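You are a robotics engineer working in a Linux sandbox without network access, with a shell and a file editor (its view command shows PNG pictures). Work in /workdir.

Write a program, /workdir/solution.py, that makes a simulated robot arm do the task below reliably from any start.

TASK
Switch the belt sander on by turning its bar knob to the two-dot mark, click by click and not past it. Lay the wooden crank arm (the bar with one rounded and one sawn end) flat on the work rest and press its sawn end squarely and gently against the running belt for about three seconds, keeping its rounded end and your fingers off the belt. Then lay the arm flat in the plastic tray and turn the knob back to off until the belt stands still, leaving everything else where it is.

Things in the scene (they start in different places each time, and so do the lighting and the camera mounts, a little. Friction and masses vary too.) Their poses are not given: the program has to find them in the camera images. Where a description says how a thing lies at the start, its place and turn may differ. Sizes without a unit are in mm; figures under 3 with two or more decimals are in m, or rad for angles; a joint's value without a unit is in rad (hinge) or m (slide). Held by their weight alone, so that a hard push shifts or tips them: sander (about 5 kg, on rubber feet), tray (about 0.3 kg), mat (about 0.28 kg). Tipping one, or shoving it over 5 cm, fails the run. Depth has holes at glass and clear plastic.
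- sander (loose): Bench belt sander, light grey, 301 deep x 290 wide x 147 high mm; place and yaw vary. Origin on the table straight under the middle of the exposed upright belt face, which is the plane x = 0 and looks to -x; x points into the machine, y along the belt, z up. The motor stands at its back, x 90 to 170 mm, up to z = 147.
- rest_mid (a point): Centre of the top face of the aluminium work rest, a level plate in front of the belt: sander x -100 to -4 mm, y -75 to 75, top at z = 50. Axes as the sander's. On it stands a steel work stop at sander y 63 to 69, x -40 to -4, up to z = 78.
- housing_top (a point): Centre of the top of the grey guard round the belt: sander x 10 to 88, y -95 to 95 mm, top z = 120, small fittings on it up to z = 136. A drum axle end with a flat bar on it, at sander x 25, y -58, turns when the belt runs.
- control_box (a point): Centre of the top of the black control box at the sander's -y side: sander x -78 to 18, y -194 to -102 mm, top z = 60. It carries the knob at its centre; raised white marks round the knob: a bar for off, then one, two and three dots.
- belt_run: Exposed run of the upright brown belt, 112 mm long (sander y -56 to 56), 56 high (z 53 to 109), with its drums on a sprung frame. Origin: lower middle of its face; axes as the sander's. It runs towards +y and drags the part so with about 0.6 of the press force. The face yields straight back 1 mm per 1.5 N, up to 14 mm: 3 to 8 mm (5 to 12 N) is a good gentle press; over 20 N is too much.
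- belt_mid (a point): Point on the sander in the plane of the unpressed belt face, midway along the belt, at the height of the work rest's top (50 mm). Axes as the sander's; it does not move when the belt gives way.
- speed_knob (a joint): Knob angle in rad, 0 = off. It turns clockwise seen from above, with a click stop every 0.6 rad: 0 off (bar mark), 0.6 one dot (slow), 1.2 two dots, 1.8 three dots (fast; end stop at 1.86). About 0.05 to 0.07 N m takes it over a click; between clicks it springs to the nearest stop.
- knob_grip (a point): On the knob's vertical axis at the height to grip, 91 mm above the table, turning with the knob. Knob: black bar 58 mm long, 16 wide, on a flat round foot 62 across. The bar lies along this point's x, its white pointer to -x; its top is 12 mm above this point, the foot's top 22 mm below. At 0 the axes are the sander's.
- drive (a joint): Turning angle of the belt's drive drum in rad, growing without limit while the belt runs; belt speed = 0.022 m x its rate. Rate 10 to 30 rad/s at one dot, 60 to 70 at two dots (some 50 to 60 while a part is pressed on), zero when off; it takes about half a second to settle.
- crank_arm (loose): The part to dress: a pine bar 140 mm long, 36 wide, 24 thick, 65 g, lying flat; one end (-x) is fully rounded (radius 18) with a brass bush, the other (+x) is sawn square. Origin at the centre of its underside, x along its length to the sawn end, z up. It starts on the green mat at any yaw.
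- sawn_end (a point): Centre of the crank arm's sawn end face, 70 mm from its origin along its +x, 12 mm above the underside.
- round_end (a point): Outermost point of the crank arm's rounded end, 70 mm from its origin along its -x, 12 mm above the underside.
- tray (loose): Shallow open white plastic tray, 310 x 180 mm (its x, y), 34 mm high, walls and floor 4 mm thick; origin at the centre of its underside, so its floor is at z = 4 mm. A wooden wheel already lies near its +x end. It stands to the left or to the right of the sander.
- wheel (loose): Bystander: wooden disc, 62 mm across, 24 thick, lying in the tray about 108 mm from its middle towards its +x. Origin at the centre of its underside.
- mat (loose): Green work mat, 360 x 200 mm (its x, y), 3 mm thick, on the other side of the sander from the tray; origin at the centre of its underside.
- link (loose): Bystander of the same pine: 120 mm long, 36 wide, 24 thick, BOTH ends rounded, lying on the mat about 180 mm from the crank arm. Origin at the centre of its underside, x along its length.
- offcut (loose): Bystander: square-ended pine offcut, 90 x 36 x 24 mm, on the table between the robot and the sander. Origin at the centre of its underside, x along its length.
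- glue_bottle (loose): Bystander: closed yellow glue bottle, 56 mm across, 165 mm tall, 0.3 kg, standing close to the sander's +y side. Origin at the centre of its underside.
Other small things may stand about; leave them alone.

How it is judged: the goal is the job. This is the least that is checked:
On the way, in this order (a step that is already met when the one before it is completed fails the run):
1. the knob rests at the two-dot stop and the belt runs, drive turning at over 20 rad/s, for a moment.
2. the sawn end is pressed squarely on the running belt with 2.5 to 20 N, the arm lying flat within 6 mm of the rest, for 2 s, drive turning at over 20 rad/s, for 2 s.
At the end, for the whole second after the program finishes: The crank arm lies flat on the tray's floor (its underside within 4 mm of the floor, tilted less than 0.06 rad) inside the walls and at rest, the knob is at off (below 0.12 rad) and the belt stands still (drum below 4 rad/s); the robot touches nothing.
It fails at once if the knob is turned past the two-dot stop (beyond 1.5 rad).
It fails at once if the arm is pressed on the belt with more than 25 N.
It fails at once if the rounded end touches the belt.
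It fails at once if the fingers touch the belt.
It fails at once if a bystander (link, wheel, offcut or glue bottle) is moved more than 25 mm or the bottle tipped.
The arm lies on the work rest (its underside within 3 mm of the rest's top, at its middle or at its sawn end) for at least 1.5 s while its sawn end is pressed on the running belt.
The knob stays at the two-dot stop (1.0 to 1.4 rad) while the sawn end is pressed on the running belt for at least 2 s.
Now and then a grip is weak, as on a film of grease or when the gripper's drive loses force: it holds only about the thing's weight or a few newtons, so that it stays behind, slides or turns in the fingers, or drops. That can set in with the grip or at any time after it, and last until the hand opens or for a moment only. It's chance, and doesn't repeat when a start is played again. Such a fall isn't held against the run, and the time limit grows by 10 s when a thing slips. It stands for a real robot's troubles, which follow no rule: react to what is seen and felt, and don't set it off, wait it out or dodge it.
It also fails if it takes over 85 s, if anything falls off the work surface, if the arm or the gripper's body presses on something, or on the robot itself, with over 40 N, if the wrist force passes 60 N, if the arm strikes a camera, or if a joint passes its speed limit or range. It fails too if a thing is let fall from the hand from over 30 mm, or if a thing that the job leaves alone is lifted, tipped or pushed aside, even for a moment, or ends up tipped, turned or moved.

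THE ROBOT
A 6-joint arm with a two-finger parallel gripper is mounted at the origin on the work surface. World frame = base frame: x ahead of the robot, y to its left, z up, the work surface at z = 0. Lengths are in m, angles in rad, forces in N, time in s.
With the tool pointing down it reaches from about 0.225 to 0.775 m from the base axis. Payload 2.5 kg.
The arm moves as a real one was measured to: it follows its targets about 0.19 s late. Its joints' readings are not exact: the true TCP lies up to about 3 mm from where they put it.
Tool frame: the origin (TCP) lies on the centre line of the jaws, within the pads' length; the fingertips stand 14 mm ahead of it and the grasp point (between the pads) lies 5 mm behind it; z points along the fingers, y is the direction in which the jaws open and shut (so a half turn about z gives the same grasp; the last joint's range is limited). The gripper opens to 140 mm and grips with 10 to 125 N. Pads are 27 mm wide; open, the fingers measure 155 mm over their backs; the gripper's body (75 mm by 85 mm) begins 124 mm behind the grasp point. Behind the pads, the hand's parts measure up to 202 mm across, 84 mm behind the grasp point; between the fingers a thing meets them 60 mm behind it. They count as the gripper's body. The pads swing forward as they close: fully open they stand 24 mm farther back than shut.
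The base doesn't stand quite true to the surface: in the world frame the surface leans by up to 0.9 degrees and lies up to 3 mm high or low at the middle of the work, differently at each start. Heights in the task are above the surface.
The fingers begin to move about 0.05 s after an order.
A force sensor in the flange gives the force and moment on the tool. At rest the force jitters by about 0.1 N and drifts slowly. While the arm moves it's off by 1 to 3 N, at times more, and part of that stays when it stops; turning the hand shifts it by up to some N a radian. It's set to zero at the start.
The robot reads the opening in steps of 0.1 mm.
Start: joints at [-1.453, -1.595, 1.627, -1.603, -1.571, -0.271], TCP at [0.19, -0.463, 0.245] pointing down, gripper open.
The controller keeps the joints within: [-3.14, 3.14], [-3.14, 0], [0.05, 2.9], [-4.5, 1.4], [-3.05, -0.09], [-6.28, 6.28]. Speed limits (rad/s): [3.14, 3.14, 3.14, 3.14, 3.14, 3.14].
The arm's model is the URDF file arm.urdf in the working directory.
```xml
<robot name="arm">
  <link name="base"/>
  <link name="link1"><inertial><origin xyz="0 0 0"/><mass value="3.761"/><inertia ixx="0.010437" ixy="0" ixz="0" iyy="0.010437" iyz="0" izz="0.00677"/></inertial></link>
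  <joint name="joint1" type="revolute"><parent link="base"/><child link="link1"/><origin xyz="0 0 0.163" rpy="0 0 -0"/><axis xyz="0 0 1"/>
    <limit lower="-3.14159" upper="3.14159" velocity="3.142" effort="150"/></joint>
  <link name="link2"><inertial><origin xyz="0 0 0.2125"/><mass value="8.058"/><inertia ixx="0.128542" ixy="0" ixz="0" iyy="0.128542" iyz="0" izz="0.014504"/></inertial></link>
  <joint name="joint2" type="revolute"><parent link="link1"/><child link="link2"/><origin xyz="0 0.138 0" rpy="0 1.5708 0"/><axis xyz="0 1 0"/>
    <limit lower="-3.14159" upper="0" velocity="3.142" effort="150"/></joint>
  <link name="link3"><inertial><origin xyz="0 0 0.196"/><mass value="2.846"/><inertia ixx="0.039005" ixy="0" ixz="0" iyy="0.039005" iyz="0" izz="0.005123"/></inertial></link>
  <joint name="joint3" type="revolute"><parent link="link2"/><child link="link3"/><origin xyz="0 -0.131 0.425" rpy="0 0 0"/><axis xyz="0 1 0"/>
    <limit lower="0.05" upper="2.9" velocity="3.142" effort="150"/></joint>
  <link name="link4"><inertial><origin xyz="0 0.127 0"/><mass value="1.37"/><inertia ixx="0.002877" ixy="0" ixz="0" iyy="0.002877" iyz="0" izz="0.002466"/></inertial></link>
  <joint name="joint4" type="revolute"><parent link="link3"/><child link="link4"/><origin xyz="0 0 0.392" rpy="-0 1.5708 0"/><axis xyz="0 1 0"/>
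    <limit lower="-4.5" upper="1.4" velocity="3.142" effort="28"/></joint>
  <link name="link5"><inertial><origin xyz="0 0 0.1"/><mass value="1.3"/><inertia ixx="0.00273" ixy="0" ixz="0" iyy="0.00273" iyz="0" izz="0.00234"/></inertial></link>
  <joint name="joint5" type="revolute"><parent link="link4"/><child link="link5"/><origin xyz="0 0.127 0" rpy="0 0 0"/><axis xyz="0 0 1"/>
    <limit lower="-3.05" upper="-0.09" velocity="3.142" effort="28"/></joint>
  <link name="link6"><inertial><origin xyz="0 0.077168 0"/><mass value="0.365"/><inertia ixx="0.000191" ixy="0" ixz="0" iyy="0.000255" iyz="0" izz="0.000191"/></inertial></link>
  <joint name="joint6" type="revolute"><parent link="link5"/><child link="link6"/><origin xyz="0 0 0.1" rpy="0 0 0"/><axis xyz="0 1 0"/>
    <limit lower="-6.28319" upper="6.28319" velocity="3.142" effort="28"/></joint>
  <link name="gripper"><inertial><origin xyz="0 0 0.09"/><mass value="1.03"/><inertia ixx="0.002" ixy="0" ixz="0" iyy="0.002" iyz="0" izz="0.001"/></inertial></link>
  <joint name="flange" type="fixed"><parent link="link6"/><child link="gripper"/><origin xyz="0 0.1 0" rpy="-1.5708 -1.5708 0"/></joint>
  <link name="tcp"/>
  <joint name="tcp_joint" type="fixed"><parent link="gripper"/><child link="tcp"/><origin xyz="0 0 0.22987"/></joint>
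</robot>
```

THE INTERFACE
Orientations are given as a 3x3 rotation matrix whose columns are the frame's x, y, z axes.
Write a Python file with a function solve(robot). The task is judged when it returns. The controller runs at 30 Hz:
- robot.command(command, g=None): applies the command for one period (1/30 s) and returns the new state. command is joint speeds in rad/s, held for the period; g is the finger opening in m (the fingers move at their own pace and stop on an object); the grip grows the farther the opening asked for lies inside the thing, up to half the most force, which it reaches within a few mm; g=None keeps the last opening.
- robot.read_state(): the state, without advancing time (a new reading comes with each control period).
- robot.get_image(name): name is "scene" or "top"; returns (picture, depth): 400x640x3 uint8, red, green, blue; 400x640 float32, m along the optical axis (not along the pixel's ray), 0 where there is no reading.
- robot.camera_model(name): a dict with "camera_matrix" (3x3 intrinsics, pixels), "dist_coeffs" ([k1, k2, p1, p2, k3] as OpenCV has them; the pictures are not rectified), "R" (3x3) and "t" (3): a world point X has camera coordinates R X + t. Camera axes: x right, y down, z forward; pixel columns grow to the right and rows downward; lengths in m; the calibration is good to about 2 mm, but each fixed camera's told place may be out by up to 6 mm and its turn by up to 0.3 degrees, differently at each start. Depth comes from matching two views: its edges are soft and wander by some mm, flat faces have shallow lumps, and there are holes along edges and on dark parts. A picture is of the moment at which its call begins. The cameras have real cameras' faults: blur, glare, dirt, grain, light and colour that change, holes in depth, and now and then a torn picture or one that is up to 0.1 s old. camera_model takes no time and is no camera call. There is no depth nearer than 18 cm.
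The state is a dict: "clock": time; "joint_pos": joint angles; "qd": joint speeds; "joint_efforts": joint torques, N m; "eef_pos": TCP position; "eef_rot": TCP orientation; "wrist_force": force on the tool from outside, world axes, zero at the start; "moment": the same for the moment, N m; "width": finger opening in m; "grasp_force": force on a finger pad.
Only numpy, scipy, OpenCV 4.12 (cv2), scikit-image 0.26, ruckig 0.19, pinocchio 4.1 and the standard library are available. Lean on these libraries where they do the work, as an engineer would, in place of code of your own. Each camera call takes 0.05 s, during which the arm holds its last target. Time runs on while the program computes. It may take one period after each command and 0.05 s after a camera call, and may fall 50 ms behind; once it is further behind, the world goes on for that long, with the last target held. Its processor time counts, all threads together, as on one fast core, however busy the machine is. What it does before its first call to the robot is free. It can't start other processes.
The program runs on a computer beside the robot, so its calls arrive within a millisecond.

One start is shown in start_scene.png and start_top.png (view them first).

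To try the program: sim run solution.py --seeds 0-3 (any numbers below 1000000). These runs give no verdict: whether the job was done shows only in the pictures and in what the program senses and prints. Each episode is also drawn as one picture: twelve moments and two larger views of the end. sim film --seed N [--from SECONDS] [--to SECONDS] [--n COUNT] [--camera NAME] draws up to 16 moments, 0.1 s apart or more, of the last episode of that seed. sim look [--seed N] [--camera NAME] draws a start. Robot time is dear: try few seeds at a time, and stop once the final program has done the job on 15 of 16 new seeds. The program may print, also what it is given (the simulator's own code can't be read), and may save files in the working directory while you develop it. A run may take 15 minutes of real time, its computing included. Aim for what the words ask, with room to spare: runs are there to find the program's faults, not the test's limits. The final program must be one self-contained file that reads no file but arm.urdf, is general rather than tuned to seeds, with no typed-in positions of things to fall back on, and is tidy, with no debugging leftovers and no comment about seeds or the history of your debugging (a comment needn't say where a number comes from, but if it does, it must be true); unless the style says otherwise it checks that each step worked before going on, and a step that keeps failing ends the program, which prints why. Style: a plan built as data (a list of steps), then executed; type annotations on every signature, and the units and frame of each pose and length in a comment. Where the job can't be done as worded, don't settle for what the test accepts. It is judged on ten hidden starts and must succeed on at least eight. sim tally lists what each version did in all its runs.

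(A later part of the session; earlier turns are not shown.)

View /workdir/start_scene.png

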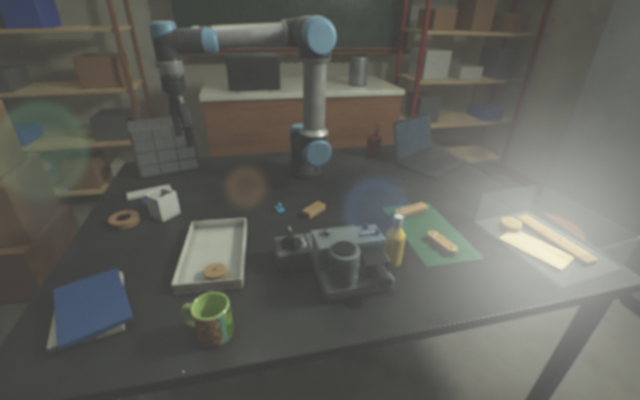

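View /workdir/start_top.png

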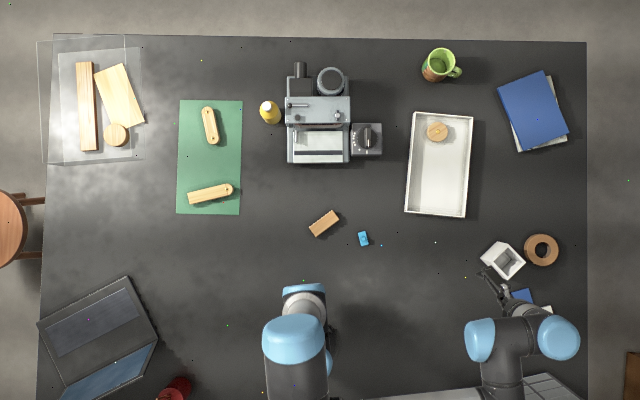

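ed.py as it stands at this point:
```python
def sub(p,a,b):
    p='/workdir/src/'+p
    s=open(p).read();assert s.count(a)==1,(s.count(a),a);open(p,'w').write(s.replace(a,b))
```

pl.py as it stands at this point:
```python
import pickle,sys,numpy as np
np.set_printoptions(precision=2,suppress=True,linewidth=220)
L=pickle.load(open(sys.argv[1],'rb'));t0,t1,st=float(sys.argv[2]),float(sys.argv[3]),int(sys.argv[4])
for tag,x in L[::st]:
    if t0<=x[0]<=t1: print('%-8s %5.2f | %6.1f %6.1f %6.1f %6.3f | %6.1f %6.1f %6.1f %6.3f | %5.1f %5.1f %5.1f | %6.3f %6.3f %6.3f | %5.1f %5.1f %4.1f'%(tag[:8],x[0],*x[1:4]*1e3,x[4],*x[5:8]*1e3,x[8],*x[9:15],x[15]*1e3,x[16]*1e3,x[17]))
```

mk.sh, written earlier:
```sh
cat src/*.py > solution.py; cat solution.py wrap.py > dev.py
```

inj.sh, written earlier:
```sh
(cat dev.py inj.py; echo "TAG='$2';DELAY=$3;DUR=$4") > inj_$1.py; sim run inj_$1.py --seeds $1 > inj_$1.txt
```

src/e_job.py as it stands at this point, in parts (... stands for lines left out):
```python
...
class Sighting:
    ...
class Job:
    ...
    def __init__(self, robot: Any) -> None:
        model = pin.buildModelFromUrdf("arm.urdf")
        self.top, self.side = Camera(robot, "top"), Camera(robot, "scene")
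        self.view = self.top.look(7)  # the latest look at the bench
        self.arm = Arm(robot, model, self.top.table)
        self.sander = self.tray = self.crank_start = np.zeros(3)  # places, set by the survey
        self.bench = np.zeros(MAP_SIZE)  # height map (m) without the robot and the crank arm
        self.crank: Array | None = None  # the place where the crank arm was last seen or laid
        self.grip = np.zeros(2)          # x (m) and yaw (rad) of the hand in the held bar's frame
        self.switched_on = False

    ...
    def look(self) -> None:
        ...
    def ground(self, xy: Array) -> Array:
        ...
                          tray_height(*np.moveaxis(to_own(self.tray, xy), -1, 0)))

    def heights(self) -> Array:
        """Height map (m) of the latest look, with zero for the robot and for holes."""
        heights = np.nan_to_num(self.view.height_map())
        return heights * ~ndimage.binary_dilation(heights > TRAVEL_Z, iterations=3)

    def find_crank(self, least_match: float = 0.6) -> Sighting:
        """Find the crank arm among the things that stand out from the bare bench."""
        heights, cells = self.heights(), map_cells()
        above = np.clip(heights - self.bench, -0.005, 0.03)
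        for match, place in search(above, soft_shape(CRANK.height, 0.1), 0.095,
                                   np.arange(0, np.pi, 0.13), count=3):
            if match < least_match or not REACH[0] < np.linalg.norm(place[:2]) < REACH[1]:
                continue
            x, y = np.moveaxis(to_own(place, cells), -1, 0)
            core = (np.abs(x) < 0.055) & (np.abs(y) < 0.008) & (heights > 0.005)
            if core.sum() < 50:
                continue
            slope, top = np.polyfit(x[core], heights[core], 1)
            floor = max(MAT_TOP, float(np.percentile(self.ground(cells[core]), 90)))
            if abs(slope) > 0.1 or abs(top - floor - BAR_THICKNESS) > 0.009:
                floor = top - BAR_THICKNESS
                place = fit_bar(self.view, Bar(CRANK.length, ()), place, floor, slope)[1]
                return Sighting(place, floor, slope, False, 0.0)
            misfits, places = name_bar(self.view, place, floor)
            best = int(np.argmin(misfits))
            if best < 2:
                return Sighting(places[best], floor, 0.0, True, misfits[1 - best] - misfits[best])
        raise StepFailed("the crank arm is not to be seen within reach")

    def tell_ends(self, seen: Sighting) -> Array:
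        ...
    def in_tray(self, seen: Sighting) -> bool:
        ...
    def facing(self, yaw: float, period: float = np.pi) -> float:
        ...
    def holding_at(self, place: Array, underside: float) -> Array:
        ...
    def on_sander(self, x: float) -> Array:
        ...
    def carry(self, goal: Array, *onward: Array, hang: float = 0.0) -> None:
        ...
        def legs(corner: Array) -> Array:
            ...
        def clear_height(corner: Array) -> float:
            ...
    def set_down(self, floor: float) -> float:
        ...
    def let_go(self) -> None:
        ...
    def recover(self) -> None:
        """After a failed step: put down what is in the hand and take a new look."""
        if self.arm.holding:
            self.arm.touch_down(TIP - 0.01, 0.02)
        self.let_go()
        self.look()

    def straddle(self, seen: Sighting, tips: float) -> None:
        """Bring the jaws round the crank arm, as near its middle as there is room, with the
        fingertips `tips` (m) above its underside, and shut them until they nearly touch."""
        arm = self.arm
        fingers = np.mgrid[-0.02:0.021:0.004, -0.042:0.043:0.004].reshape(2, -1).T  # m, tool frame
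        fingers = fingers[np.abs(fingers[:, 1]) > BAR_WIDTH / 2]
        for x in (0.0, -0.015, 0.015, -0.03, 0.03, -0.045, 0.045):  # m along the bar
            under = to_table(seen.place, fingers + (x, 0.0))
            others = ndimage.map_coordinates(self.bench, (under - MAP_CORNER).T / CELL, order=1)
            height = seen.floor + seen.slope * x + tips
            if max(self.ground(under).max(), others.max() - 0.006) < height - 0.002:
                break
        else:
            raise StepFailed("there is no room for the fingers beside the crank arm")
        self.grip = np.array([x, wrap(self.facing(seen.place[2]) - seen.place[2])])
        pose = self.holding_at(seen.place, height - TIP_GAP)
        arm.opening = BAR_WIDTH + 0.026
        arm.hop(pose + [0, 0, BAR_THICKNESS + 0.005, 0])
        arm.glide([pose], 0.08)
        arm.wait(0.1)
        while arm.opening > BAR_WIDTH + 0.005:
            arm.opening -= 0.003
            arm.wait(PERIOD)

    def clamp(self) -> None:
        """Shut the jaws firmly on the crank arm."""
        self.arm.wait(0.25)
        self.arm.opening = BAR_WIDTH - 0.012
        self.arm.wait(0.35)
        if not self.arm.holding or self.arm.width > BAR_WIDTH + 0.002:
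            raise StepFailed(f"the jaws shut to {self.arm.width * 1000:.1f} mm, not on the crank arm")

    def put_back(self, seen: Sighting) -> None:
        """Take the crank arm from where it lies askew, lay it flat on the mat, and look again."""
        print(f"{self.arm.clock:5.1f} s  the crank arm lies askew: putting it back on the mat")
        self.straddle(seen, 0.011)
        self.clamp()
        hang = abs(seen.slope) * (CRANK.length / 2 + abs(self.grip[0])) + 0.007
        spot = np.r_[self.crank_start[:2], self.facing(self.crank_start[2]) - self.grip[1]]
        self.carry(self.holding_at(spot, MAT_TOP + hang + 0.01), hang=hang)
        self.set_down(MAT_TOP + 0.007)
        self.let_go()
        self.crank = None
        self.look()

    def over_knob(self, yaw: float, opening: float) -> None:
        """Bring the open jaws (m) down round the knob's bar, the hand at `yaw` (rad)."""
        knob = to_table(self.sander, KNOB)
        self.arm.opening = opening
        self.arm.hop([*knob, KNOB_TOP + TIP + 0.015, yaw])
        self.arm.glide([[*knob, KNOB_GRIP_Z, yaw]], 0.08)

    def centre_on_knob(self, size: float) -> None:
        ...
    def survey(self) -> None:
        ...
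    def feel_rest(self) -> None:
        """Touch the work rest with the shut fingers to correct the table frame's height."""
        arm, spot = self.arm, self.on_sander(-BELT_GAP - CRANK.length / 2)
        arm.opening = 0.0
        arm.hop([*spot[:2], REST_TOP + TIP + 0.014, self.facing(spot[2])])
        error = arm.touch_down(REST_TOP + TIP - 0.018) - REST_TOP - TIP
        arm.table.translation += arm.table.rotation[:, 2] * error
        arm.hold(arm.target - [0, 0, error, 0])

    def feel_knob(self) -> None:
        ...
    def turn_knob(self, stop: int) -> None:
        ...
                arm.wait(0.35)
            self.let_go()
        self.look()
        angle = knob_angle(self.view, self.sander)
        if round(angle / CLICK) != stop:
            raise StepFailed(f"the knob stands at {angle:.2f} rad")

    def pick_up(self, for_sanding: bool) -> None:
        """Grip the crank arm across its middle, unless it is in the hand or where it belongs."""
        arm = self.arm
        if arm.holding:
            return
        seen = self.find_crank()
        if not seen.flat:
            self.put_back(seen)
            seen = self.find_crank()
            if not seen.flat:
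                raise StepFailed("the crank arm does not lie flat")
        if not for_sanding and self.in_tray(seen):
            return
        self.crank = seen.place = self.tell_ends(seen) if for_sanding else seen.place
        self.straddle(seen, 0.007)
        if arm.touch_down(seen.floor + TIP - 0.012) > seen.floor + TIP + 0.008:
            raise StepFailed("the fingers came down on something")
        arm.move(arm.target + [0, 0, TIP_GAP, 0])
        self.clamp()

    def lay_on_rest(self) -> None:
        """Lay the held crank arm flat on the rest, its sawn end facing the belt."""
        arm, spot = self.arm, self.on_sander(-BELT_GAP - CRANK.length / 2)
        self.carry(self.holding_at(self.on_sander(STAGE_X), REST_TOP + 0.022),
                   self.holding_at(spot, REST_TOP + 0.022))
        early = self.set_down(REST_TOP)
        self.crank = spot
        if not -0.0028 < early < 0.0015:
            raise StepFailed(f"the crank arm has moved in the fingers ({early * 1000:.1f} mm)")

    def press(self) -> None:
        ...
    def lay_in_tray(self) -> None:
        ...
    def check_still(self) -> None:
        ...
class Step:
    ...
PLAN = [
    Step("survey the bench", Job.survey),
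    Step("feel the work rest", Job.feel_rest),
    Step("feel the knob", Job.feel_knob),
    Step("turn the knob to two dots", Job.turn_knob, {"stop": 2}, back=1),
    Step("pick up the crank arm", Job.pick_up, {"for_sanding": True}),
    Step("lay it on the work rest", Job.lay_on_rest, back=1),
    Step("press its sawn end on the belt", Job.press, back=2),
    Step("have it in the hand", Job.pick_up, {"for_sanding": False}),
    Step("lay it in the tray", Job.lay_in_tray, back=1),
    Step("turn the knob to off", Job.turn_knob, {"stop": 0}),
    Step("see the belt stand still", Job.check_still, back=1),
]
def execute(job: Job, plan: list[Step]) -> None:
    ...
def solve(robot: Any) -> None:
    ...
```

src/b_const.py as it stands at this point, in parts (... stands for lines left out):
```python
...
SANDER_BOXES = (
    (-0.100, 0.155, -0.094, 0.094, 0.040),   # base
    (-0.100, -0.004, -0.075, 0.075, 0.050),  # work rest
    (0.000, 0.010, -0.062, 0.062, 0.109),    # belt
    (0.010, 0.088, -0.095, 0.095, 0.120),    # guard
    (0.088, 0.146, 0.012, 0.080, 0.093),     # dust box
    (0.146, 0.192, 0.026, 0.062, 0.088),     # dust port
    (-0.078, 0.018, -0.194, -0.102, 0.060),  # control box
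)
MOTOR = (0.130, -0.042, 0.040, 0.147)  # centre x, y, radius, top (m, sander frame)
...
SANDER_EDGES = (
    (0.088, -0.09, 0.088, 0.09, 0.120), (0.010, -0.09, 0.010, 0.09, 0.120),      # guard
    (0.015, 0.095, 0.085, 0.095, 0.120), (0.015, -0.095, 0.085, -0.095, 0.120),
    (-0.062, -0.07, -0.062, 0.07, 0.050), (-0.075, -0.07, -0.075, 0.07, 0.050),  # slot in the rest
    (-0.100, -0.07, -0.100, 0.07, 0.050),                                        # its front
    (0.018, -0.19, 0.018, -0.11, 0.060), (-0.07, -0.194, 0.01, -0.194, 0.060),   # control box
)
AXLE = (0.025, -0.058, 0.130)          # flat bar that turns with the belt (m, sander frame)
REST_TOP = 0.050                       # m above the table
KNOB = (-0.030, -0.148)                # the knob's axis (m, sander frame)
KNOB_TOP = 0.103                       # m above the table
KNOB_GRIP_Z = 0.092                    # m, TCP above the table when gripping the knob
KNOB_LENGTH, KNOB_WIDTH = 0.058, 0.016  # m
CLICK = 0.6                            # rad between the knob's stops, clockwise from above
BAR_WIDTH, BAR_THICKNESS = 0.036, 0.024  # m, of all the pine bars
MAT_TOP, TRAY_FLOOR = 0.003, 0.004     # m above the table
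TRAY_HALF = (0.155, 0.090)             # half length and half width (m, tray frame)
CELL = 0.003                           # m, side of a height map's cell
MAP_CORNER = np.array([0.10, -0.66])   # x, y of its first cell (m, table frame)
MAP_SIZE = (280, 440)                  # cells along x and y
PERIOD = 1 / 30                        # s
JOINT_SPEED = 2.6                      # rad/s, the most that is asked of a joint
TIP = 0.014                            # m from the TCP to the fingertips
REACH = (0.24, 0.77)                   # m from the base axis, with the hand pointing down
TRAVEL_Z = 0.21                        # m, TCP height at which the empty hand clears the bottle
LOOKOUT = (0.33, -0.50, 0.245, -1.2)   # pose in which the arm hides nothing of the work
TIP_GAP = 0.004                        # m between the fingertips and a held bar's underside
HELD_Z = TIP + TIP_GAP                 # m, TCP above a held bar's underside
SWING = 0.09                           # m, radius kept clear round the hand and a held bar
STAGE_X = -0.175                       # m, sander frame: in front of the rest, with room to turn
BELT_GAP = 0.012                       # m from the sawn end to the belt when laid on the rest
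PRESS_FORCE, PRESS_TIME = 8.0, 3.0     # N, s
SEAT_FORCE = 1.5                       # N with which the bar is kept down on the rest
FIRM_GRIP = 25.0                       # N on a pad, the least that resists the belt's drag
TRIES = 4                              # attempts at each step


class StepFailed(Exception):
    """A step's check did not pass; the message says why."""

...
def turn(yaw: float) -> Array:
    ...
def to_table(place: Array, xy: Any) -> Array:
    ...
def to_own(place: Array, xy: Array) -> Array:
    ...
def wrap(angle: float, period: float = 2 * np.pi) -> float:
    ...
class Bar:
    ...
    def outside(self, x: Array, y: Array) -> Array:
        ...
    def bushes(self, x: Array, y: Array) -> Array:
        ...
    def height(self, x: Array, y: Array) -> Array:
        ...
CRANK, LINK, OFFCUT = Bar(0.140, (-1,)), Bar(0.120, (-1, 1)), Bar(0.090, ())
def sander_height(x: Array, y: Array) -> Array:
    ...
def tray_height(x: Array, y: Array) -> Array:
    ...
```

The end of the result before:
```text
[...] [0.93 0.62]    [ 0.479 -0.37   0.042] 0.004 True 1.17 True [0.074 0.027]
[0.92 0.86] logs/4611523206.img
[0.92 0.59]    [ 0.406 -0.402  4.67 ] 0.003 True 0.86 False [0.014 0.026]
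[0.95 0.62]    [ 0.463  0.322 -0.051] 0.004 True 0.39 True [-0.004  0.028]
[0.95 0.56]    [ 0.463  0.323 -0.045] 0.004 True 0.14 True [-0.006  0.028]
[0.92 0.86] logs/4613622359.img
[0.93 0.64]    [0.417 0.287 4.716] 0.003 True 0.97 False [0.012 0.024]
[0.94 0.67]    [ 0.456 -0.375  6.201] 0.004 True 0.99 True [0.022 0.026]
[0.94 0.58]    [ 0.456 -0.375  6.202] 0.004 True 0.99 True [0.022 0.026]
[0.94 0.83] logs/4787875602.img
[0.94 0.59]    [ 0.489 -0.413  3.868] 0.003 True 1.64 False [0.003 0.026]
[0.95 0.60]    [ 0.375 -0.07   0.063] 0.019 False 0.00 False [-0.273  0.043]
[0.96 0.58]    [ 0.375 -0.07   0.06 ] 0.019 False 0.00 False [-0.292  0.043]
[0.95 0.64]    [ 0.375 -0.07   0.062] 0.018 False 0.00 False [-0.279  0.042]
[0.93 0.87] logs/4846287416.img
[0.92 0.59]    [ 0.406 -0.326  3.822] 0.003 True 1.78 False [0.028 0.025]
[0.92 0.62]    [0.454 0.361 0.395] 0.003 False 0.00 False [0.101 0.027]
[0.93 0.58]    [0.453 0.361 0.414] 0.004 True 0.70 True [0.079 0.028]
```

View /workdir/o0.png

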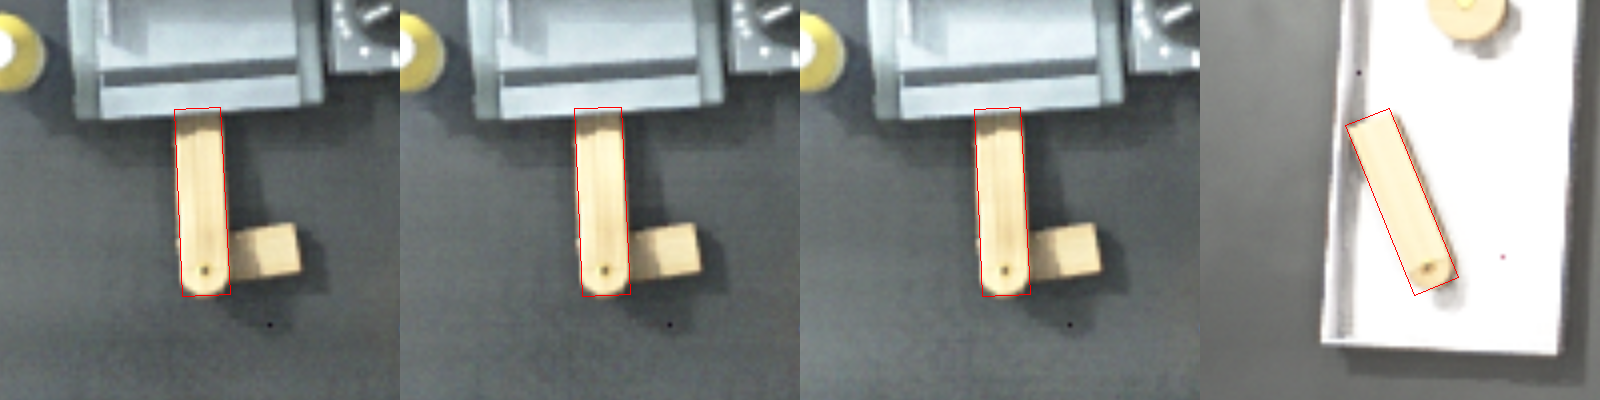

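```bash
cd /workdir; python3 - <<'E'
from ed import sub
sub('e_job.py','abs(slope) > 0.1 or abs(top - floor - BAR_THICKNESS) > 0.009','abs(slope) > 0.16 or abs(top - floor - BAR_THICKNESS) > 0.008')
sub('e_job.py','least_match: float = 0.6','least_match: float = 0.7')
E
sh mk.sh; sh inj.sh 14 gl:lay_on_rest 2.3 .4 & sh inj.sh 16 gl:lay_in_tray 1.9 .4 & sh inj.sh 17 gl:lay_in_tray 0.45 .4 & sh inj.sh 18 gl:lay_on_rest 0.12 .12 & wait; cat inj_1[4678].txt | grep -vE "pinch|find_sander|feel|survey"
```

```text
seed 14: ran (73.68 s, 1.52 s of it while the program computed)
  peaks (forces smoothed over 0.04 s; joint_speed as a share of its limit): {'wrist_N': 21.82, 'joint_speed': 0.78}
  printed:
            . find_crank ([0.489, -0.413, 3.868], 0.003, 0.0, True, 1.59)
            . touch_down 65.4
            . look knob 1.22 axle 0.81
     16.5 s  done: turn the knob to two dots
            . find_crank ([0.489, -0.413, 3.865], 0.003, 0.0, True, 1.59)
            . touch_down 16.1
     21.8 s  done: pick up the crank arm
     24.7 s  failed: lay it on the work rest: the crank arm slipped out
            . look knob 1.19 axle 0.99
            . find_crank ([0.374, -0.069, 0.071], 0.019, -0.28, False, 0.0)
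     27.0 s  the crank arm lies askew: putting it back on the mat
            . touch_down 47.7
            . set_down 19.7
            . look knob 1.21 axle 0.74
            . find_crank ([0.489, -0.415, 0.722], 0.003, 0.0, True, 1.61)
            . touch_down 16.1
     43.5 s  done: pick up the crank arm
            . touch_down 67.4
            . set_down -0.6
     48.7 s  done: lay it on the work rest
     53.9 s  done: press its sawn end on the belt
     53.9 s  done: have it in the hand
            . touch_down 21.5
            . set_down -0.5
            . look knob 1.19 axle 0.71
            . find_crank ([0.388, 0.28, 0.047], 0.004, 0.0, True, 0.54)
     62.6 s  done: lay it in the tray
            . look knob 0.10 axle 1.00
     71.6 s  done: turn the knob to off
     72.4 s  done: see the belt stand still
    log logs/5354424216
seed 14 drawn, picture: /workdir/pics/film_32_14.png
1 run
seed 16: ran (54.0 s, 1.93 s of it while the program computed)
  peaks (forces smoothed over 0.04 s; joint_speed as a share of its limit): {'wrist_N': 18.06, 'joint_speed': 0.74}
  printed:
            . find_crank ([0.465, 0.352, 4.057], 0.003, 0.0, True, 0.91)
            . touch_down 63.9
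            . look knob 1.15 axle 0.96
     17.2 s  done: turn the knob to two dots
            . find_crank ([0.465, 0.352, 4.059], 0.003, 0.0, True, 0.89)
            . touch_down 16.9
     23.6 s  done: pick up the crank arm
            . touch_down 67.4
            . set_down -0.6
     28.9 s  done: lay it on the work rest
     34.0 s  done: press its sawn end on the belt
     34.0 s  done: have it in the hand
     36.9 s  failed: lay it in the tray: the crank arm slipped out
            . look knob 1.16 axle 0.76
            . find_crank ([0.461, -0.192, 0.195], 0.003, 0.0, True, 0.72)
     38.9 s  failed: have it in the hand: there is no room for the fingers beside the crank arm
            . look knob 1.15 axle 0.72
            . find_crank ([0.461, -0.191, 0.192], 0.003, 0.0, True, 0.74)
     39.9 s  failed: have it in the hand: there is no room for the fingers beside the crank arm
            . look knob 1.16 axle 0.76
            . find_crank ([0.461, -0.192, 0.194], 0.003, 0.0, True, 0.75)
     40.9 s  failed: have it in the hand: there is no room for the fingers beside the crank arm
            . look knob 1.13 axle 0.66
            . find_crank ([0.461, -0.191, 0.193], 0.003, 0.0, True, 0.6)
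     42.0 s  failed: have it in the hand: there is no room for the fingers beside the crank arm
            . look knob 1.13 axle 0.76
    Giving up: could not have it in the hand: there is no room for the fingers beside the crank arm
            . look knob -0.02 axle 1.00
    log logs/5316986956
seed 16 drawn, picture: /workdir/pics/film_34_16.png
1 run
seed 17: ran (83.95 s, 1.98 s of it while the program computed)
  peaks (forces smoothed over 0.04 s; joint_speed as a share of its limit): {'wrist_N': 16.05, 'joint_speed': 0.82}
  printed:
            . find_crank ([0.403, -0.327, 1.486], 0.003, 0.0, True, 1.31)
            . touch_down 65.0
            . look knob 1.24 axle 0.80
     17.1 s  done: turn the knob to two dots
            . find_crank ([0.403, -0.327, 1.486], 0.003, 0.0, True, 1.56)
            . touch_down 16.5
     22.0 s  done: pick up the crank arm
     23.0 s  failed: lay it on the work rest: the crank arm slipped out
            . look knob 1.25 axle 0.99
            . find_crank ([0.402, -0.327, 1.483], 0.003, 0.0, True, 1.46)
            . touch_down 16.5
     29.6 s  done: pick up the crank arm
            . touch_down 67.1
            . set_down -0.9
     35.0 s  done: lay it on the work rest
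     40.9 s  done: press its sawn end on the belt
     40.9 s  done: have it in the hand
     42.4 s  failed: lay it in the tray: the crank arm slipped out
            . look knob 1.24 axle 0.71
            . find_crank ([0.431, 0.048, 3.098], 0.039, -0.55, False, 0.0)
     44.9 s  the crank arm lies askew: putting it back on the mat
            . touch_down 67.5
            . set_down 39.5
            . look knob 1.25 axle 0.74
            . find_crank ([0.402, -0.332, 1.482], 0.003, 0.0, True, 1.51)
            . touch_down 16.5
     62.8 s  done: have it in the hand
            . touch_down 20.7
            . set_down -1.3
            . look knob 1.28 axle 0.72
            . find_crank ([0.397, 0.387, 0.023], 0.004, 0.0, True, 0.63)
     72.3 s  done: lay it in the tray
            . look knob 0.03 axle 1.00
     81.7 s  done: turn the knob to off
     82.6 s  done: see the belt stand still
    log logs/5471791663
seed 17 drawn, picture: /workdir/pics/film_31_17.png
1 run
seed 18: ran (65.32 s, 1.82 s of it while the program computed)
  peaks (forces smoothed over 0.04 s; joint_speed as a share of its limit): {'wrist_N': 25.38, 'joint_speed': 0.82}
  printed:
            . find_crank ([0.413, -0.326, 2.747], 0.003, 0.0, True, 0.91)
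            . touch_down 77.7
            . look knob 1.17 axle 0.92
     16.1 s  done: turn the knob to two dots
            . find_crank ([0.413, -0.326, 2.745], 0.003, 0.0, True, 0.91)
            . touch_down 17.0
     21.1 s  done: pick up the crank arm
            . touch_down 82.8
            . set_down 14.8
     25.8 s  failed: lay it on the work rest: the crank arm has moved in the fingers (14.8 mm)
            . touch_down 80.9
            . look knob 1.16 axle 0.93
            . find_crank ([0.497, 0.087, 6.177], 0.05, 0.0, True, 0.33)
            . touch_down 62.9
     34.8 s  done: pick up the crank arm
            . touch_down 67.1
            . set_down -0.9
     39.5 s  done: lay it on the work rest
     44.6 s  done: press its sawn end on the belt
     44.6 s  done: have it in the hand
            . touch_down 20.4
            . set_down -1.6
            . look knob 1.17 axle 0.76
            . find_crank ([0.455, 0.413, 0.005], 0.004, 0.0, True, 1.23)
     53.5 s  done: lay it in the tray
            . look knob -0.10 axle 1.00
     63.1 s  done: turn the knob to off
     64.0 s  done: see the belt stand still
    log logs/5337414641
seed 18 drawn, picture: /workdir/pics/film_33_18.png
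1 run
```

View /workdir/pics/film_34_16.png

```bash
cd /workdir; grep find_sander inj_16.txt; python3 pl.py logs/5471791663.pkl 21.5 23.2 2;  python3 pl.py logs/5471791663.pkl 36 41 6; python3 pl.py logs/5471791663.pkl 51 55 6; sim film --seed 17 --from 45 --to 56 --n 8
```

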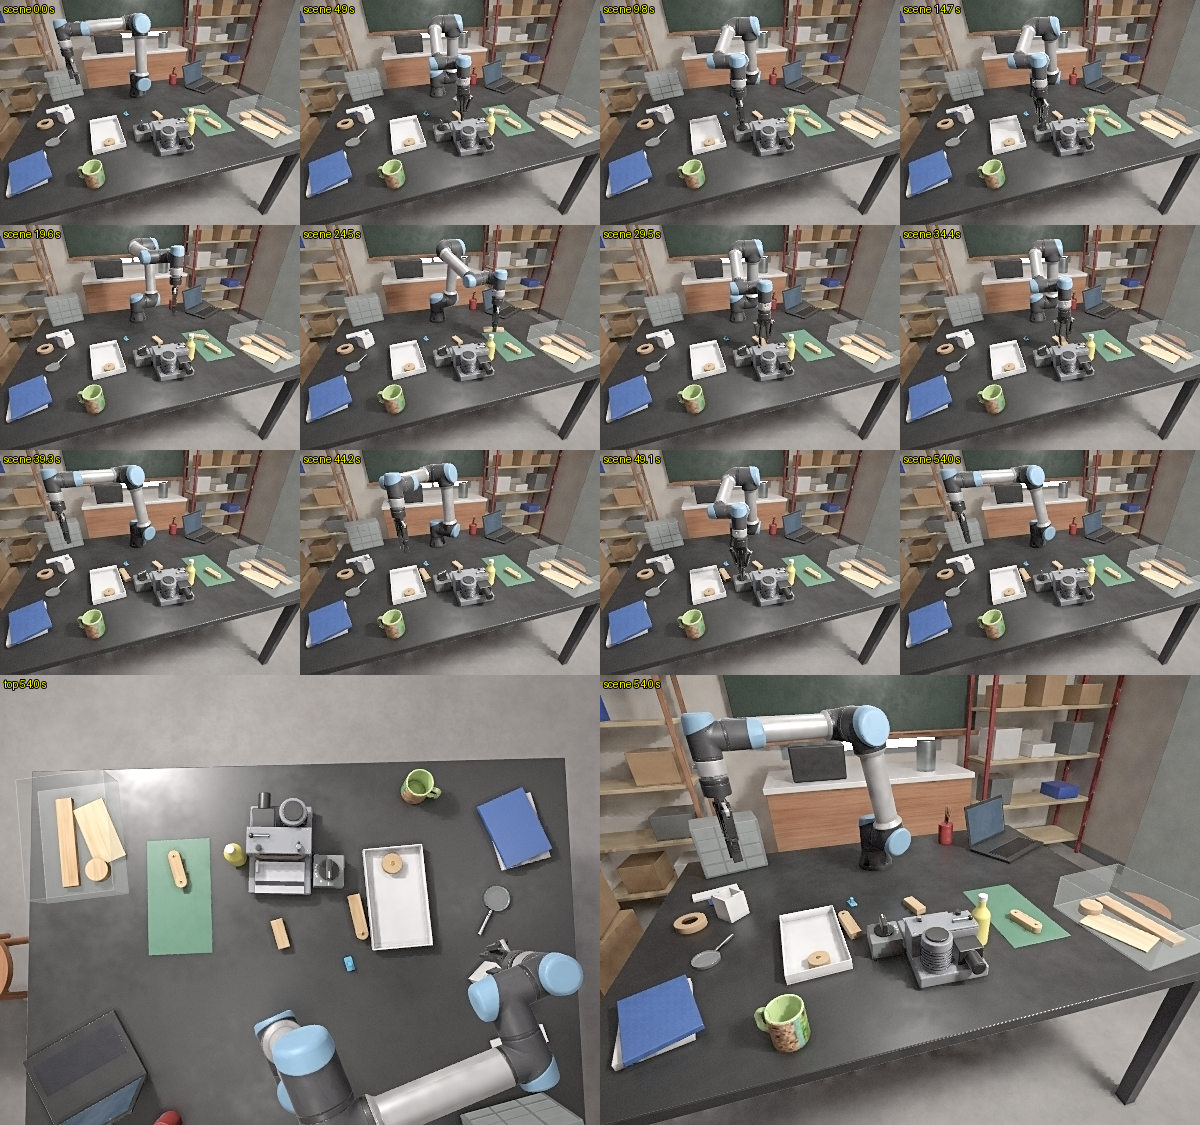

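```text
            . find_sander [ 0.635  0.045 -0.036]
pick_up  21.55 |  402.9 -327.2   20.5 -1.655 |  402.9 -327.2   19.6 -1.655 |   0.9   0.0   0.2 | -0.028  0.026 -0.021 |  41.0  41.0  0.0
pick_up  21.62 |  402.9 -327.2   20.5 -1.655 |  402.9 -327.2   20.0 -1.655 |   0.7   0.1  -0.1 | -0.017  0.018 -0.007 |  41.0  41.0  0.0
pick_up  21.68 |  402.9 -327.2   20.5 -1.655 |  402.9 -327.2   20.2 -1.656 |   0.7  -0.1  -0.2 | -0.025  0.020 -0.009 |  41.0  41.0  0.0
pick_up  21.75 |  402.9 -327.2   20.5 -1.655 |  402.9 -327.2   20.4 -1.655 |   0.5   0.1   0.1 | -0.023  0.025 -0.020 |  24.0  38.6  0.0
pick_up  21.82 |  402.9 -327.2   20.5 -1.655 |  403.1 -327.3   20.7 -1.655 |   0.6   0.1   3.7 |  0.020  0.035 -0.023 |  24.0  33.2 61.7
pick_up  21.88 |  402.9 -327.2   20.5 -1.655 |  403.1 -327.3   20.7 -1.655 |   0.9   0.3   3.9 |  0.140 -0.018  0.002 |  24.0  33.2 61.8
pick_up  21.95 |  402.9 -327.2   20.5 -1.655 |  403.1 -327.3   20.7 -1.655 |   1.0   0.4   3.6 |  0.122 -0.029 -0.003 |  24.0  33.2 61.8
pick_up  22.02 |  402.9 -327.2   20.5 -1.655 |  403.1 -327.3   20.7 -1.655 |   0.7   0.3   3.2 |  0.009 -0.091  0.024 |  24.0  33.2 61.9
gl:lay_o 22.08 |  402.9 -327.2   21.0 -1.655 |  402.9 -327.2   20.5 -1.655 |   0.6  -0.1  -0.4 | -0.055 -0.012 -0.014 |  24.0  35.7  6.2
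gl:lay_o 22.15 |  402.9 -327.2   25.2 -1.655 |  402.8 -327.1   20.6 -1.655 |   1.1   0.2  -0.4 | -0.026 -0.060 -0.014 |  24.0  36.0  1.9
gl:lay_o 22.22 |  402.9 -327.2   35.6 -1.655 |  402.8 -327.1   21.6 -1.656 |   1.0   0.2  -0.9 | -0.052 -0.074 -0.011 |  24.0  36.0  1.7
gl:lay_o 22.28 |  402.9 -327.2   50.7 -1.655 |  402.7 -327.0   25.3 -1.656 |   0.9   0.5  -1.1 | -0.032 -0.086 -0.013 |  24.0  36.0  1.6
gl:lay_o 22.35 |  402.9 -327.2   66.7 -1.655 |  402.7 -327.0   32.8 -1.656 |   0.3  -0.0  -1.1 | -0.027  0.093 -0.013 |  24.0  36.0  1.4
gl:lay_o 22.42 |  402.9 -327.2   80.2 -1.655 |  402.8 -327.2   43.9 -1.656 |  -0.1  -0.1  -0.7 | -0.047  0.021 -0.008 |  24.0  34.3  0.0
gl:lay_o 22.48 |  402.5 -326.7   87.9 -1.658 |  403.1 -327.5   56.8 -1.656 |   0.9  -0.7   1.0 | -0.035  0.028 -0.031 |  24.0  24.1  0.0
gl:lay_o 22.55 |  402.1 -326.2   90.3 -1.660 |  403.2 -327.6   69.0 -1.656 |   0.9  -0.1   1.7 | -0.045  0.016 -0.017 |  24.0  24.0  0.0
gl:lay_o 22.62 |  401.9 -326.1   91.0 -1.661 |  403.0 -327.3   78.2 -1.657 |   0.7   0.3   0.5 | -0.028  0.012 -0.011 |  24.0  24.0  0.0
gl:lay_o 22.68 |  401.8 -326.0   93.4 -1.661 |  402.6 -326.9   84.1 -1.659 |   0.8   0.3   0.3 | -0.027  0.037 -0.018 |  24.0  24.0  0.0
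gl:lay_o 22.75 |  401.6 -325.8   99.7 -1.662 |  402.3 -326.5   87.9 -1.660 |   0.8   0.1  -0.2 | -0.025  0.039 -0.002 |  24.0  24.0  0.0
gl:lay_o 22.82 |  401.5 -325.7  107.2 -1.663 |  402.0 -326.2   91.8 -1.661 |   0.8   0.3  -0.4 | -0.025  0.027 -0.019 |  24.0  24.0  0.0
gl:lay_o 22.88 |  401.3 -325.6  112.3 -1.663 |  401.8 -326.0   96.8 -1.661 |  -0.2  -0.4  -0.6 | -0.003  0.020  0.007 |  24.0  24.0  0.0
gl:lay_o 22.95 |  401.2 -325.4  113.5 -1.664 |  401.7 -325.9  102.5 -1.662 |   0.6  -0.0  -0.2 | -0.035  0.009 -0.004 |  24.0  24.0  0.0
recover  23.02 |  401.1 -325.4  113.5 -1.664 |  401.6 -325.8  107.2 -1.663 |   1.3   0.4   0.8 | -0.025  0.039 -0.018 |  46.0  24.0  0.0
recover  23.08 |  401.1 -325.4  113.5 -1.664 |  401.4 -325.7  110.2 -1.663 |   0.6  -0.0   0.2 | -0.019  0.035 -0.012 |  46.0  33.9  0.0
recover  23.15 |  401.1 -325.4  113.5 -1.664 |  401.3 -325.6  111.8 -1.664 |   1.0  -0.3   0.0 | -0.010  0.029 -0.013 |  46.0  45.6  0.0
press    36.08 |  487.1   46.1   66.7 -3.170 |  484.5   46.2   66.8 -3.170 |   1.2  -1.8  -0.9 |  0.042  0.046 -0.062 |  24.0  34.9 25.3
press    36.28 |  489.9   46.0   66.6 -3.170 |  487.3   46.1   66.7 -3.170 |   1.1  -1.3  -0.6 |  0.028  0.041 -0.057 |  24.0  34.9 25.3
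press    36.48 |  492.6   45.9   66.6 -3.170 |  490.1   46.0   66.6 -3.170 |   0.3  -1.6   1.6 |  0.113  0.450 -0.022 |  24.0  34.9 25.4
press    36.68 |  494.7   45.9   66.6 -3.170 |  492.4   46.1   66.5 -3.170 |  -1.0  -0.6   1.0 |  0.426  0.781  0.035 |  24.0  34.9 25.5
press    36.88 |  496.8   45.8   66.6 -3.170 |  494.6   46.0   66.5 -3.170 |  -1.2  -0.2   0.6 |  0.405  0.791  0.040 |  24.0  34.9 25.5
press    37.08 |  498.7   45.8   66.6 -3.170 |  496.6   46.0   66.4 -3.170 |  -1.3  -0.4   1.0 |  0.426  0.790  0.039 |  24.0  34.9 25.5
press    37.28 |  500.6   45.7   66.6 -3.170 |  498.5   45.9   66.4 -3.170 |  -1.1  -0.0   1.0 |  0.427  0.803  0.012 |  24.0  34.9 25.6
press    37.48 |  501.8   45.7   66.8 -3.170 |  500.3   46.0   66.6 -3.170 |  -6.7   0.8   8.7 |  0.859  2.779  0.123 |  24.0  33.3 62.2
press    37.68 |  501.8   45.7   67.2 -3.170 |  501.0   46.1   66.7 -3.170 |  -5.3   1.2   4.0 |  0.998  2.217  0.135 |  24.0  33.3 61.7
press    37.88 |  502.6   45.6   67.2 -3.170 |  501.2   46.2   66.8 -3.170 |  -4.4   2.0   1.0 |  1.262  1.918  0.145 |  24.0  33.3 61.5
press    38.08 |  503.1   45.6   67.2 -3.170 |  501.8   46.3   66.8 -3.170 |  -5.9   3.1   1.8 |  1.480  2.276  0.215 |  24.0  33.3 61.6
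press    38.28 |  503.3   45.6   67.3 -3.170 |  502.2   46.3   66.8 -3.170 |  -6.4   3.3   2.2 |  1.608  2.508  0.202 |  24.0  33.3 61.6
press    38.48 |  503.3   45.6   67.3 -3.170 |  502.3   46.4   66.8 -3.170 |  -6.2   3.5   1.6 |  1.633  2.482  0.222 |  24.0  33.3 61.6
press    38.68 |  503.4   45.6   67.4 -3.170 |  502.3   46.4   66.8 -3.170 |  -6.2   3.6   1.3 |  1.631  2.470  0.225 |  24.0  33.3 61.6
press    38.88 |  503.4   45.6   67.4 -3.170 |  502.4   46.4   66.8 -3.170 |  -6.4   3.6   1.2 |  1.687  2.470  0.247 |  24.0  33.3 61.6
press    39.08 |  503.5   45.6   67.4 -3.170 |  502.4   46.4   66.8 -3.170 |  -6.5   3.6   1.2 |  1.702  2.559  0.245 |  24.0  33.3 61.6
press    39.28 |  503.5   45.6   67.4 -3.170 |  502.5   46.4   66.9 -3.170 |  -6.4   3.5   1.3 |  1.730  2.549  0.238 |  24.0  33.3 61.6
press    39.48 |  503.5   45.6   67.4 -3.170 |  502.5   46.4   66.9 -3.170 |  -6.4   3.9   1.2 |  1.728  2.526  0.236 |  24.0  33.3 61.6
press    39.68 |  503.6   45.6   67.4 -3.170 |  502.5   46.4   66.9 -3.170 |  -6.4   3.8   1.2 |  1.742  2.555  0.243 |  24.0  33.3 61.5
press    39.88 |  503.6   45.6   67.4 -3.170 |  502.5   46.4   66.9 -3.170 |  -6.5   4.0   1.0 |  1.778  2.527  0.253 |  24.0  33.3 61.5
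press    40.08 |  503.6   45.6   67.4 -3.170 |  502.6   46.4   66.9 -3.170 |  -6.6   3.9   1.1 |  1.777  2.566  0.247 |  24.0  33.3 61.5
press    40.28 |  503.6   45.6   67.4 -3.170 |  502.5   46.4   66.9 -3.170 |  -6.3   4.0   1.1 |  1.762  2.514  0.251 |  24.0  33.3 61.5
press    40.48 |  501.8   45.7   67.4 -3.170 |  502.5   46.4   66.9 -3.170 |  -5.9   3.9   0.9 |  1.754  2.440  0.247 |  24.0  33.3 61.5
press    40.68 |  491.8   46.0   67.2 -3.170 |  499.2   46.1   67.0 -3.170 |   0.7   0.0  -0.6 |  0.391  0.498 -0.008 |  24.0  33.3 61.4
press    40.88 |  485.6   46.1   67.1 -3.170 |  490.9   46.0   67.1 -3.170 |   2.3  -1.3  -0.9 |  0.037  0.125 -0.094 |  24.0  33.3 61.5
gl:pick_ 51.17 |  402.9 -327.2  128.0  1.486 |  392.3 -306.9  137.3  1.400 |   0.4  -3.7  -1.0 | -0.176 -0.094 -0.061 |  24.0  32.6 61.3
gl:pick_ 51.37 |  402.9 -327.2   87.7  1.486 |  401.4 -324.5  120.1  1.472 |   0.9  -2.7   0.7 | -0.007 -0.058 -0.077 |  24.0  32.6 61.3
gl:pick_ 51.57 |  402.9 -327.2   76.8  1.486 |  402.7 -326.8   88.6  1.484 |   0.4  -1.6  -0.8 |  0.043 -0.030 -0.075 |  24.0  32.6 61.3
to:pick_ 51.77 |  402.9 -327.2   76.8  1.486 |  402.8 -327.1   78.4  1.485 |  -0.2  -2.6  -0.4 |  0.069 -0.025 -0.085 |  24.0  32.6 61.3
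to:pick_ 51.97 |  402.9 -327.2   76.4  1.486 |  402.9 -327.2   77.0  1.486 |   0.1  -2.5  -0.1 |  0.066 -0.028 -0.092 |  24.0  32.6 61.3
to:pick_ 52.17 |  402.9 -327.2   74.2  1.486 |  402.9 -327.2   75.9  1.486 |  -0.1  -2.8  -0.4 |  0.073 -0.020 -0.089 |  24.0  32.6 61.3
to:pick_ 52.37 |  402.9 -327.2   72.0  1.486 |  402.9 -327.2   73.9  1.486 |   0.2  -2.5  -0.3 |  0.061 -0.002 -0.094 |  24.0  32.6 61.3
to:pick_ 52.57 |  402.9 -327.2   69.8  1.486 |  402.9 -327.2   71.8  1.486 |  -0.1  -2.7   0.0 |  0.074 -0.022 -0.087 |  24.0  32.6 61.3
to:pick_ 52.77 |  402.9 -327.2   67.6  1.486 |  402.9 -327.2   69.6  1.486 |  -0.1  -2.6  -0.0 |  0.069 -0.023 -0.082 |  24.0  32.6 61.3
to:pick_ 52.97 |  402.9 -327.2   65.4  1.486 |  402.9 -327.2   67.5  1.486 |  -0.1  -0.7   4.2 |  0.739  0.174 -0.129 |  24.0  32.6 61.6
pick_up  53.17 |  402.9 -327.2   67.5  1.486 |  403.0 -327.2   67.1  1.486 |   0.3  -2.0   1.3 |  0.189 -0.030 -0.079 |  35.5  35.5  7.9
pick_up  53.37 |  402.9 -327.2   64.3  1.486 |  403.0 -327.2   66.9  1.486 |   0.3  -1.2   3.3 |  0.593 -0.036 -0.098 |  35.5  35.5  8.0
pick_up  53.57 |  402.9 -327.2   60.3  1.486 |  403.0 -327.2   63.9  1.486 |  -0.0  -1.5   2.6 |  0.391 -0.066 -0.095 |  35.5  35.5  7.9
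pick_up  53.77 |  402.9 -327.2   56.3  1.486 |  403.0 -327.2   60.0  1.486 |   0.1  -0.9   2.2 |  0.340 -0.030 -0.069 |  35.5  35.5  7.8
pick_up  53.97 |  402.9 -327.2   52.3  1.486 |  403.0 -327.2   56.0  1.486 |  -0.0  -1.4   2.1 |  0.305 -0.063 -0.079 |  35.5  35.5  7.8
pick_up  54.17 |  402.9 -327.2   48.3  1.486 |  403.0 -327.2   52.0  1.486 |   0.1  -1.6   1.9 |  0.286 -0.054 -0.100 |  35.5  35.5  7.7
pick_up  54.37 |  402.9 -327.2   44.3  1.486 |  403.0 -327.2   48.0  1.486 |   0.4  -1.7   1.4 |  0.281 -0.036 -0.087 |  35.5  35.5  7.7
pick_up  54.57 |  402.9 -327.2   40.3  1.486 |  402.9 -327.2   44.0  1.486 |  -0.1  -1.9   1.2 |  0.252 -0.038 -0.095 |  35.5  35.5  7.7
pick_up  54.77 |  402.9 -327.2   36.3  1.486 |  402.9 -327.2   40.0  1.486 |   0.0  -1.7   1.3 |  0.234 -0.029 -0.091 |  35.5  35.5  7.7
pick_up  54.97 |  402.9 -327.2   32.3  1.486 |  402.9 -327.2   36.0  1.486 |  -0.1  -2.0   1.4 |  0.210 -0.042 -0.079 |  35.5  35.5  7.7
picture: /workdir/pics/part_1_17.png
```

```bash
cd /workdir; python3 - <<'E'
from ed import sub
p='src/e_job.py';s=open(p).read()
def between(a,b,new):
    global s
    i=s.index(a);j=s.index(b,i);s=s[:i]+new+s[j:]
between('    def straddle','    def clamp','''    def room(self, seen: Sighting, tips: float) -> tuple[float, float]:
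        """Where along the crank arm (m, bar frame), nearest its middle, the hand fits round it
        with the fingertips `tips` (m) above its underside, and with what opening (m)."""
        hand = np.mgrid[-0.036:0.037:0.002, -0.07:0.071:0.002].reshape(2, -1).T  # m, tool frame
        along, across = np.abs(hand.T)
        for x in (0.0, -0.015, 0.015, -0.03, 0.03, -0.045, 0.045):
            under = to_table(seen.place, hand + (x, 0.0))
            others = ndimage.map_coordinates(self.bench, (under - MAP_CORNER).T / CELL, order=1)
            in_way = np.maximum(self.ground(under), others - 0.008) - seen.floor - seen.slope * x - tips
            for opening in (BAR_WIDTH + 0.026, BAR_WIDTH + 0.012):
                fingers = (along < 0.017) & (across > BAR_WIDTH / 2) & (across < opening / 2 + 0.011)
                if in_way[fingers].max() < -0.002 and in_way.max() < 0.09:
                    return x, opening
        raise StepFailed("there is no room for the fingers beside the crank arm")

    def straddle(self, seen: Sighting, tips: float) -> None:
        """Bring the jaws round the crank arm, the fingertips `tips` (m) above its underside, and
        shut them until they nearly touch it."""
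        arm = self.arm
        x, arm.opening = self.room(seen, tips)
        self.grip = np.array([x, wrap(self.facing(seen.place[2]) - seen.place[2])])
        pose = self.holding_at(seen.place, seen.floor + seen.slope * x + tips - TIP_GAP)
        arm.hop(pose + [0, 0, BAR_THICKNESS + 0.005, 0])
        arm.glide([pose], 0.08)
        arm.wait(0.1)
        while arm.opening > BAR_WIDTH + 0.005:
            arm.opening -= 0.003
            arm.wait(PERIOD)

''')
between('    def put_back','    def over_knob','''    def put_back(self, seen: Sighting) -> None:
        """Take the crank arm from where it has fallen and lay it flat on the mat."""
        arm, tips = self.arm, 0.011  # m; a shallow grip keeps the fingers off what it lies on
        self.straddle(seen, tips)
        self.clamp()
        hang = abs(seen.slope) * (CRANK.length / 2 + abs(self.grip[0])) + tips - TIP_GAP
        spot = np.r_[self.crank_start[:2], self.facing(self.crank_start[2]) - self.grip[1]]
        self.carry(self.holding_at(spot, MAT_TOP + hang + 0.01), hang=hang)
        self.set_down(MAT_TOP + tips - TIP_GAP)
        self.let_go()
        self.crank = None

'''.replace("arm, tips = self.arm, 0.011","tips = 0.011"))
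between('    def pick_up','        if arm.touch_down(seen','''    def pick_up(self, for_sanding: bool) -> None:
        """Grip the crank arm across its middle, unless it is in the hand or where it belongs."""
        arm, tips = self.arm, 0.007  # m above the mat, from where the fingertips feel for it
        if arm.holding:
            return
        seen = self.find_crank()
        if not for_sanding and self.in_tray(seen):
            return
        if for_sanding and seen.flat:
            seen.place = self.tell_ends(seen)
        self.crank = seen.place
        # A grip near the sawn end would bring the fingers too close to the belt.
        if not seen.flat or (for_sanding and self.room(seen, tips)[0] > 0.015):
            self.put_back(seen)
            raise StepFailed("the crank arm lay awkwardly and has been put back on the mat")
        self.straddle(seen, tips)
''')
between('        if not -0.0028 < early','    def press','''        if abs(early) > 0.005:
            raise StepFailed(f"the crank arm has moved in the fingers ({early * 1000:.1f} mm)")
        if not -0.0028 < early < 0.0015 or arm.squeeze < FIRM_GRIP:
            print(f"{arm.clock:5.1f} s  the grip is weak or has crept: gripping again on the rest")
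            arm.opening = BAR_WIDTH + 0.005
            arm.wait(0.2)
            arm.move(self.holding_at(spot, REST_TOP - 0.0006))
            self.clamp()

''')
s=s.replace('''        self.crank = seen.place
        # A grip''','''        self.crank = seen.place if for_sanding and seen.flat else None
        # A grip''')
s=s.replace('''        self.arm = Arm(robot, model, self.top.table)
''','''        # The surface is known to lie within 3 mm of z = 0 at mid-reach; the camera tells it worse.
        table = self.top.table.copy()
        table.translation[2] -= table.act(np.array([sum(REACH) / 2, 0.0, 0.0]))[2]
        self.arm = Arm(robot, model, table)
''')
s=s.replace("REST_TOP + TIP + 0.014,","REST_TOP + TIP + 0.013,")
open(p,'w').write(s)
sub('b_const.py',"FIRM_GRIP = 25.0                       # N on a pad, the least that resists the belt's drag","FIRM_GRIP = 45.0                       # N on a pad; a sound grip on the bar gives about 60")
E
sh mk.sh; sh inj.sh 16 gl:lay_in_tray 1.9 .4 & sh inj.sh 19 gl:lay_on_rest 0.12 .06 &  sim run dev.py --seeds 17-18 > r.txt; wait; cat inj_1[69].txt r.txt | grep -vE "pinch|find_sander|feel|survey|look"
```

```text
seed 16: ran (63.53 s, 2.23 s of it while the program computed)
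  peaks (forces smoothed over 0.04 s; joint_speed as a share of its limit): {'wrist_N': 28.06, 'joint_speed': 0.79}
  printed:
            . find_crank ([0.465, 0.352, 4.056], 0.003, 0.0, True, 0.93)
            . touch_down 67.7
     17.7 s  done: turn the knob to two dots
            . find_crank ([0.465, 0.352, 4.057], 0.003, 0.0, True, 0.96)
            . touch_down 17.0
     24.2 s  done: pick up the crank arm
            . touch_down 67.4
            . set_down -0.6
     29.5 s  done: lay it on the work rest
     34.7 s  done: press its sawn end on the belt
     34.7 s  done: have it in the hand
     37.6 s  failed: lay it in the tray: the crank arm slipped out
            . find_crank ([0.458, -0.174, 0.019], 0.003, 0.0, True, 1.56)
            . touch_down 12.2
     45.3 s  done: have it in the hand
            . touch_down 20.4
            . set_down -1.6
            . find_crank ([0.48, -0.317, 0.064], 0.004, 0.0, True, 0.98)
     51.7 s  done: lay it in the tray
     61.3 s  done: turn the knob to off
     62.2 s  done: see the belt stand still
    log logs/5821397250
seed 16 drawn, picture: /workdir/pics/film_36_16.png
1 run
seed 19: ran (66.64 s, 2.64 s of it while the program computed)
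  peaks (forces smoothed over 0.04 s; joint_speed as a share of its limit): {'wrist_N': 22.41, 'joint_speed': 0.82}
  printed:
            . find_crank ([0.467, -0.376, 0.667], 0.003, 0.0, True, 2.27)
            . touch_down 64.7
     18.3 s  done: turn the knob to two dots
            . find_crank ([0.467, -0.376, 0.668], 0.003, 0.0, True, 2.28)
            . touch_down 17.2
     23.4 s  done: pick up the crank arm
            . touch_down 74.0
            . set_down 6.0
     28.6 s  failed: lay it on the work rest: the crank arm has moved in the fingers (6.0 mm)
            . touch_down 72.6
            . find_crank ([0.426, -0.02, 6.178], 0.05, 0.0, True, 1.3)
            . touch_down 63.1
     37.3 s  done: pick up the crank arm
            . touch_down 67.4
            . set_down -0.6
     41.5 s  done: lay it on the work rest
     46.7 s  done: press its sawn end on the belt
     46.7 s  done: have it in the hand
            . touch_down 20.7
            . set_down -1.3
            . find_crank ([0.364, 0.295, 0.01], 0.004, 0.0, True, 1.04)
     55.3 s  done: lay it in the tray
     64.6 s  done: turn the knob to off
     65.3 s  done: see the belt stand still
    log logs/5838125835
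seed 19 drawn, picture: /workdir/pics/film_35_19.png
1 run
seed 17: ran (53.55 s, 1.47 s of it while the program computed)
  peaks (forces smoothed over 0.04 s; joint_speed as a share of its limit): {'wrist_N': 22.02, 'joint_speed': 0.78}
  printed:
            . find_crank ([0.403, -0.327, 1.485], 0.003, 0.0, True, 1.42)
            . touch_down 66.2
     17.4 s  done: turn the knob to two dots
            . find_crank ([0.403, -0.327, 1.487], 0.003, 0.0, True, 1.44)
            . touch_down 16.3
     22.5 s  done: pick up the crank arm
            . touch_down 67.1
            . set_down -0.9
     27.8 s  done: lay it on the work rest
     33.1 s  done: press its sawn end on the belt
     33.1 s  done: have it in the hand
            . touch_down 20.5
            . set_down -1.5
            . find_crank ([0.398, 0.386, 0.02], 0.004, 0.0, True, 0.6)
     42.0 s  done: lay it in the tray
     51.5 s  done: turn the knob to off
     52.2 s  done: see the belt stand still
    log logs/5789522900
seed 18: ran (53.62 s, 1.73 s of it while the program computed)
  peaks (forces smoothed over 0.04 s; joint_speed as a share of its limit): {'wrist_N': 24.54, 'joint_speed': 0.82}
  printed:
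            . find_crank ([0.413, -0.326, 2.747], 0.003, 0.0, True, 0.89)
            . touch_down 66.9
     17.1 s  done: turn the knob to two dots
            . find_crank ([0.413, -0.326, 2.746], 0.003, 0.0, True, 0.9)
            . touch_down 17.0
     22.1 s  done: pick up the crank arm
            . touch_down 67.1
            . set_down -0.9
     27.7 s  done: lay it on the work rest
     32.8 s  done: press its sawn end on the belt
     32.8 s  done: have it in the hand
            . touch_down 20.6
            . set_down -1.4
            . find_crank ([0.455, 0.413, 0.009], 0.004, 0.0, True, 1.22)
     41.7 s  done: lay it in the tray
     51.3 s  done: turn the knob to off
     52.3 s  done: see the belt stand still
    log logs/5782249709
seed 17 drawn, picture: /workdir/pics/film_38_17.png
seed 18 drawn, picture: /workdir/pics/film_38_18.png
2 run
```

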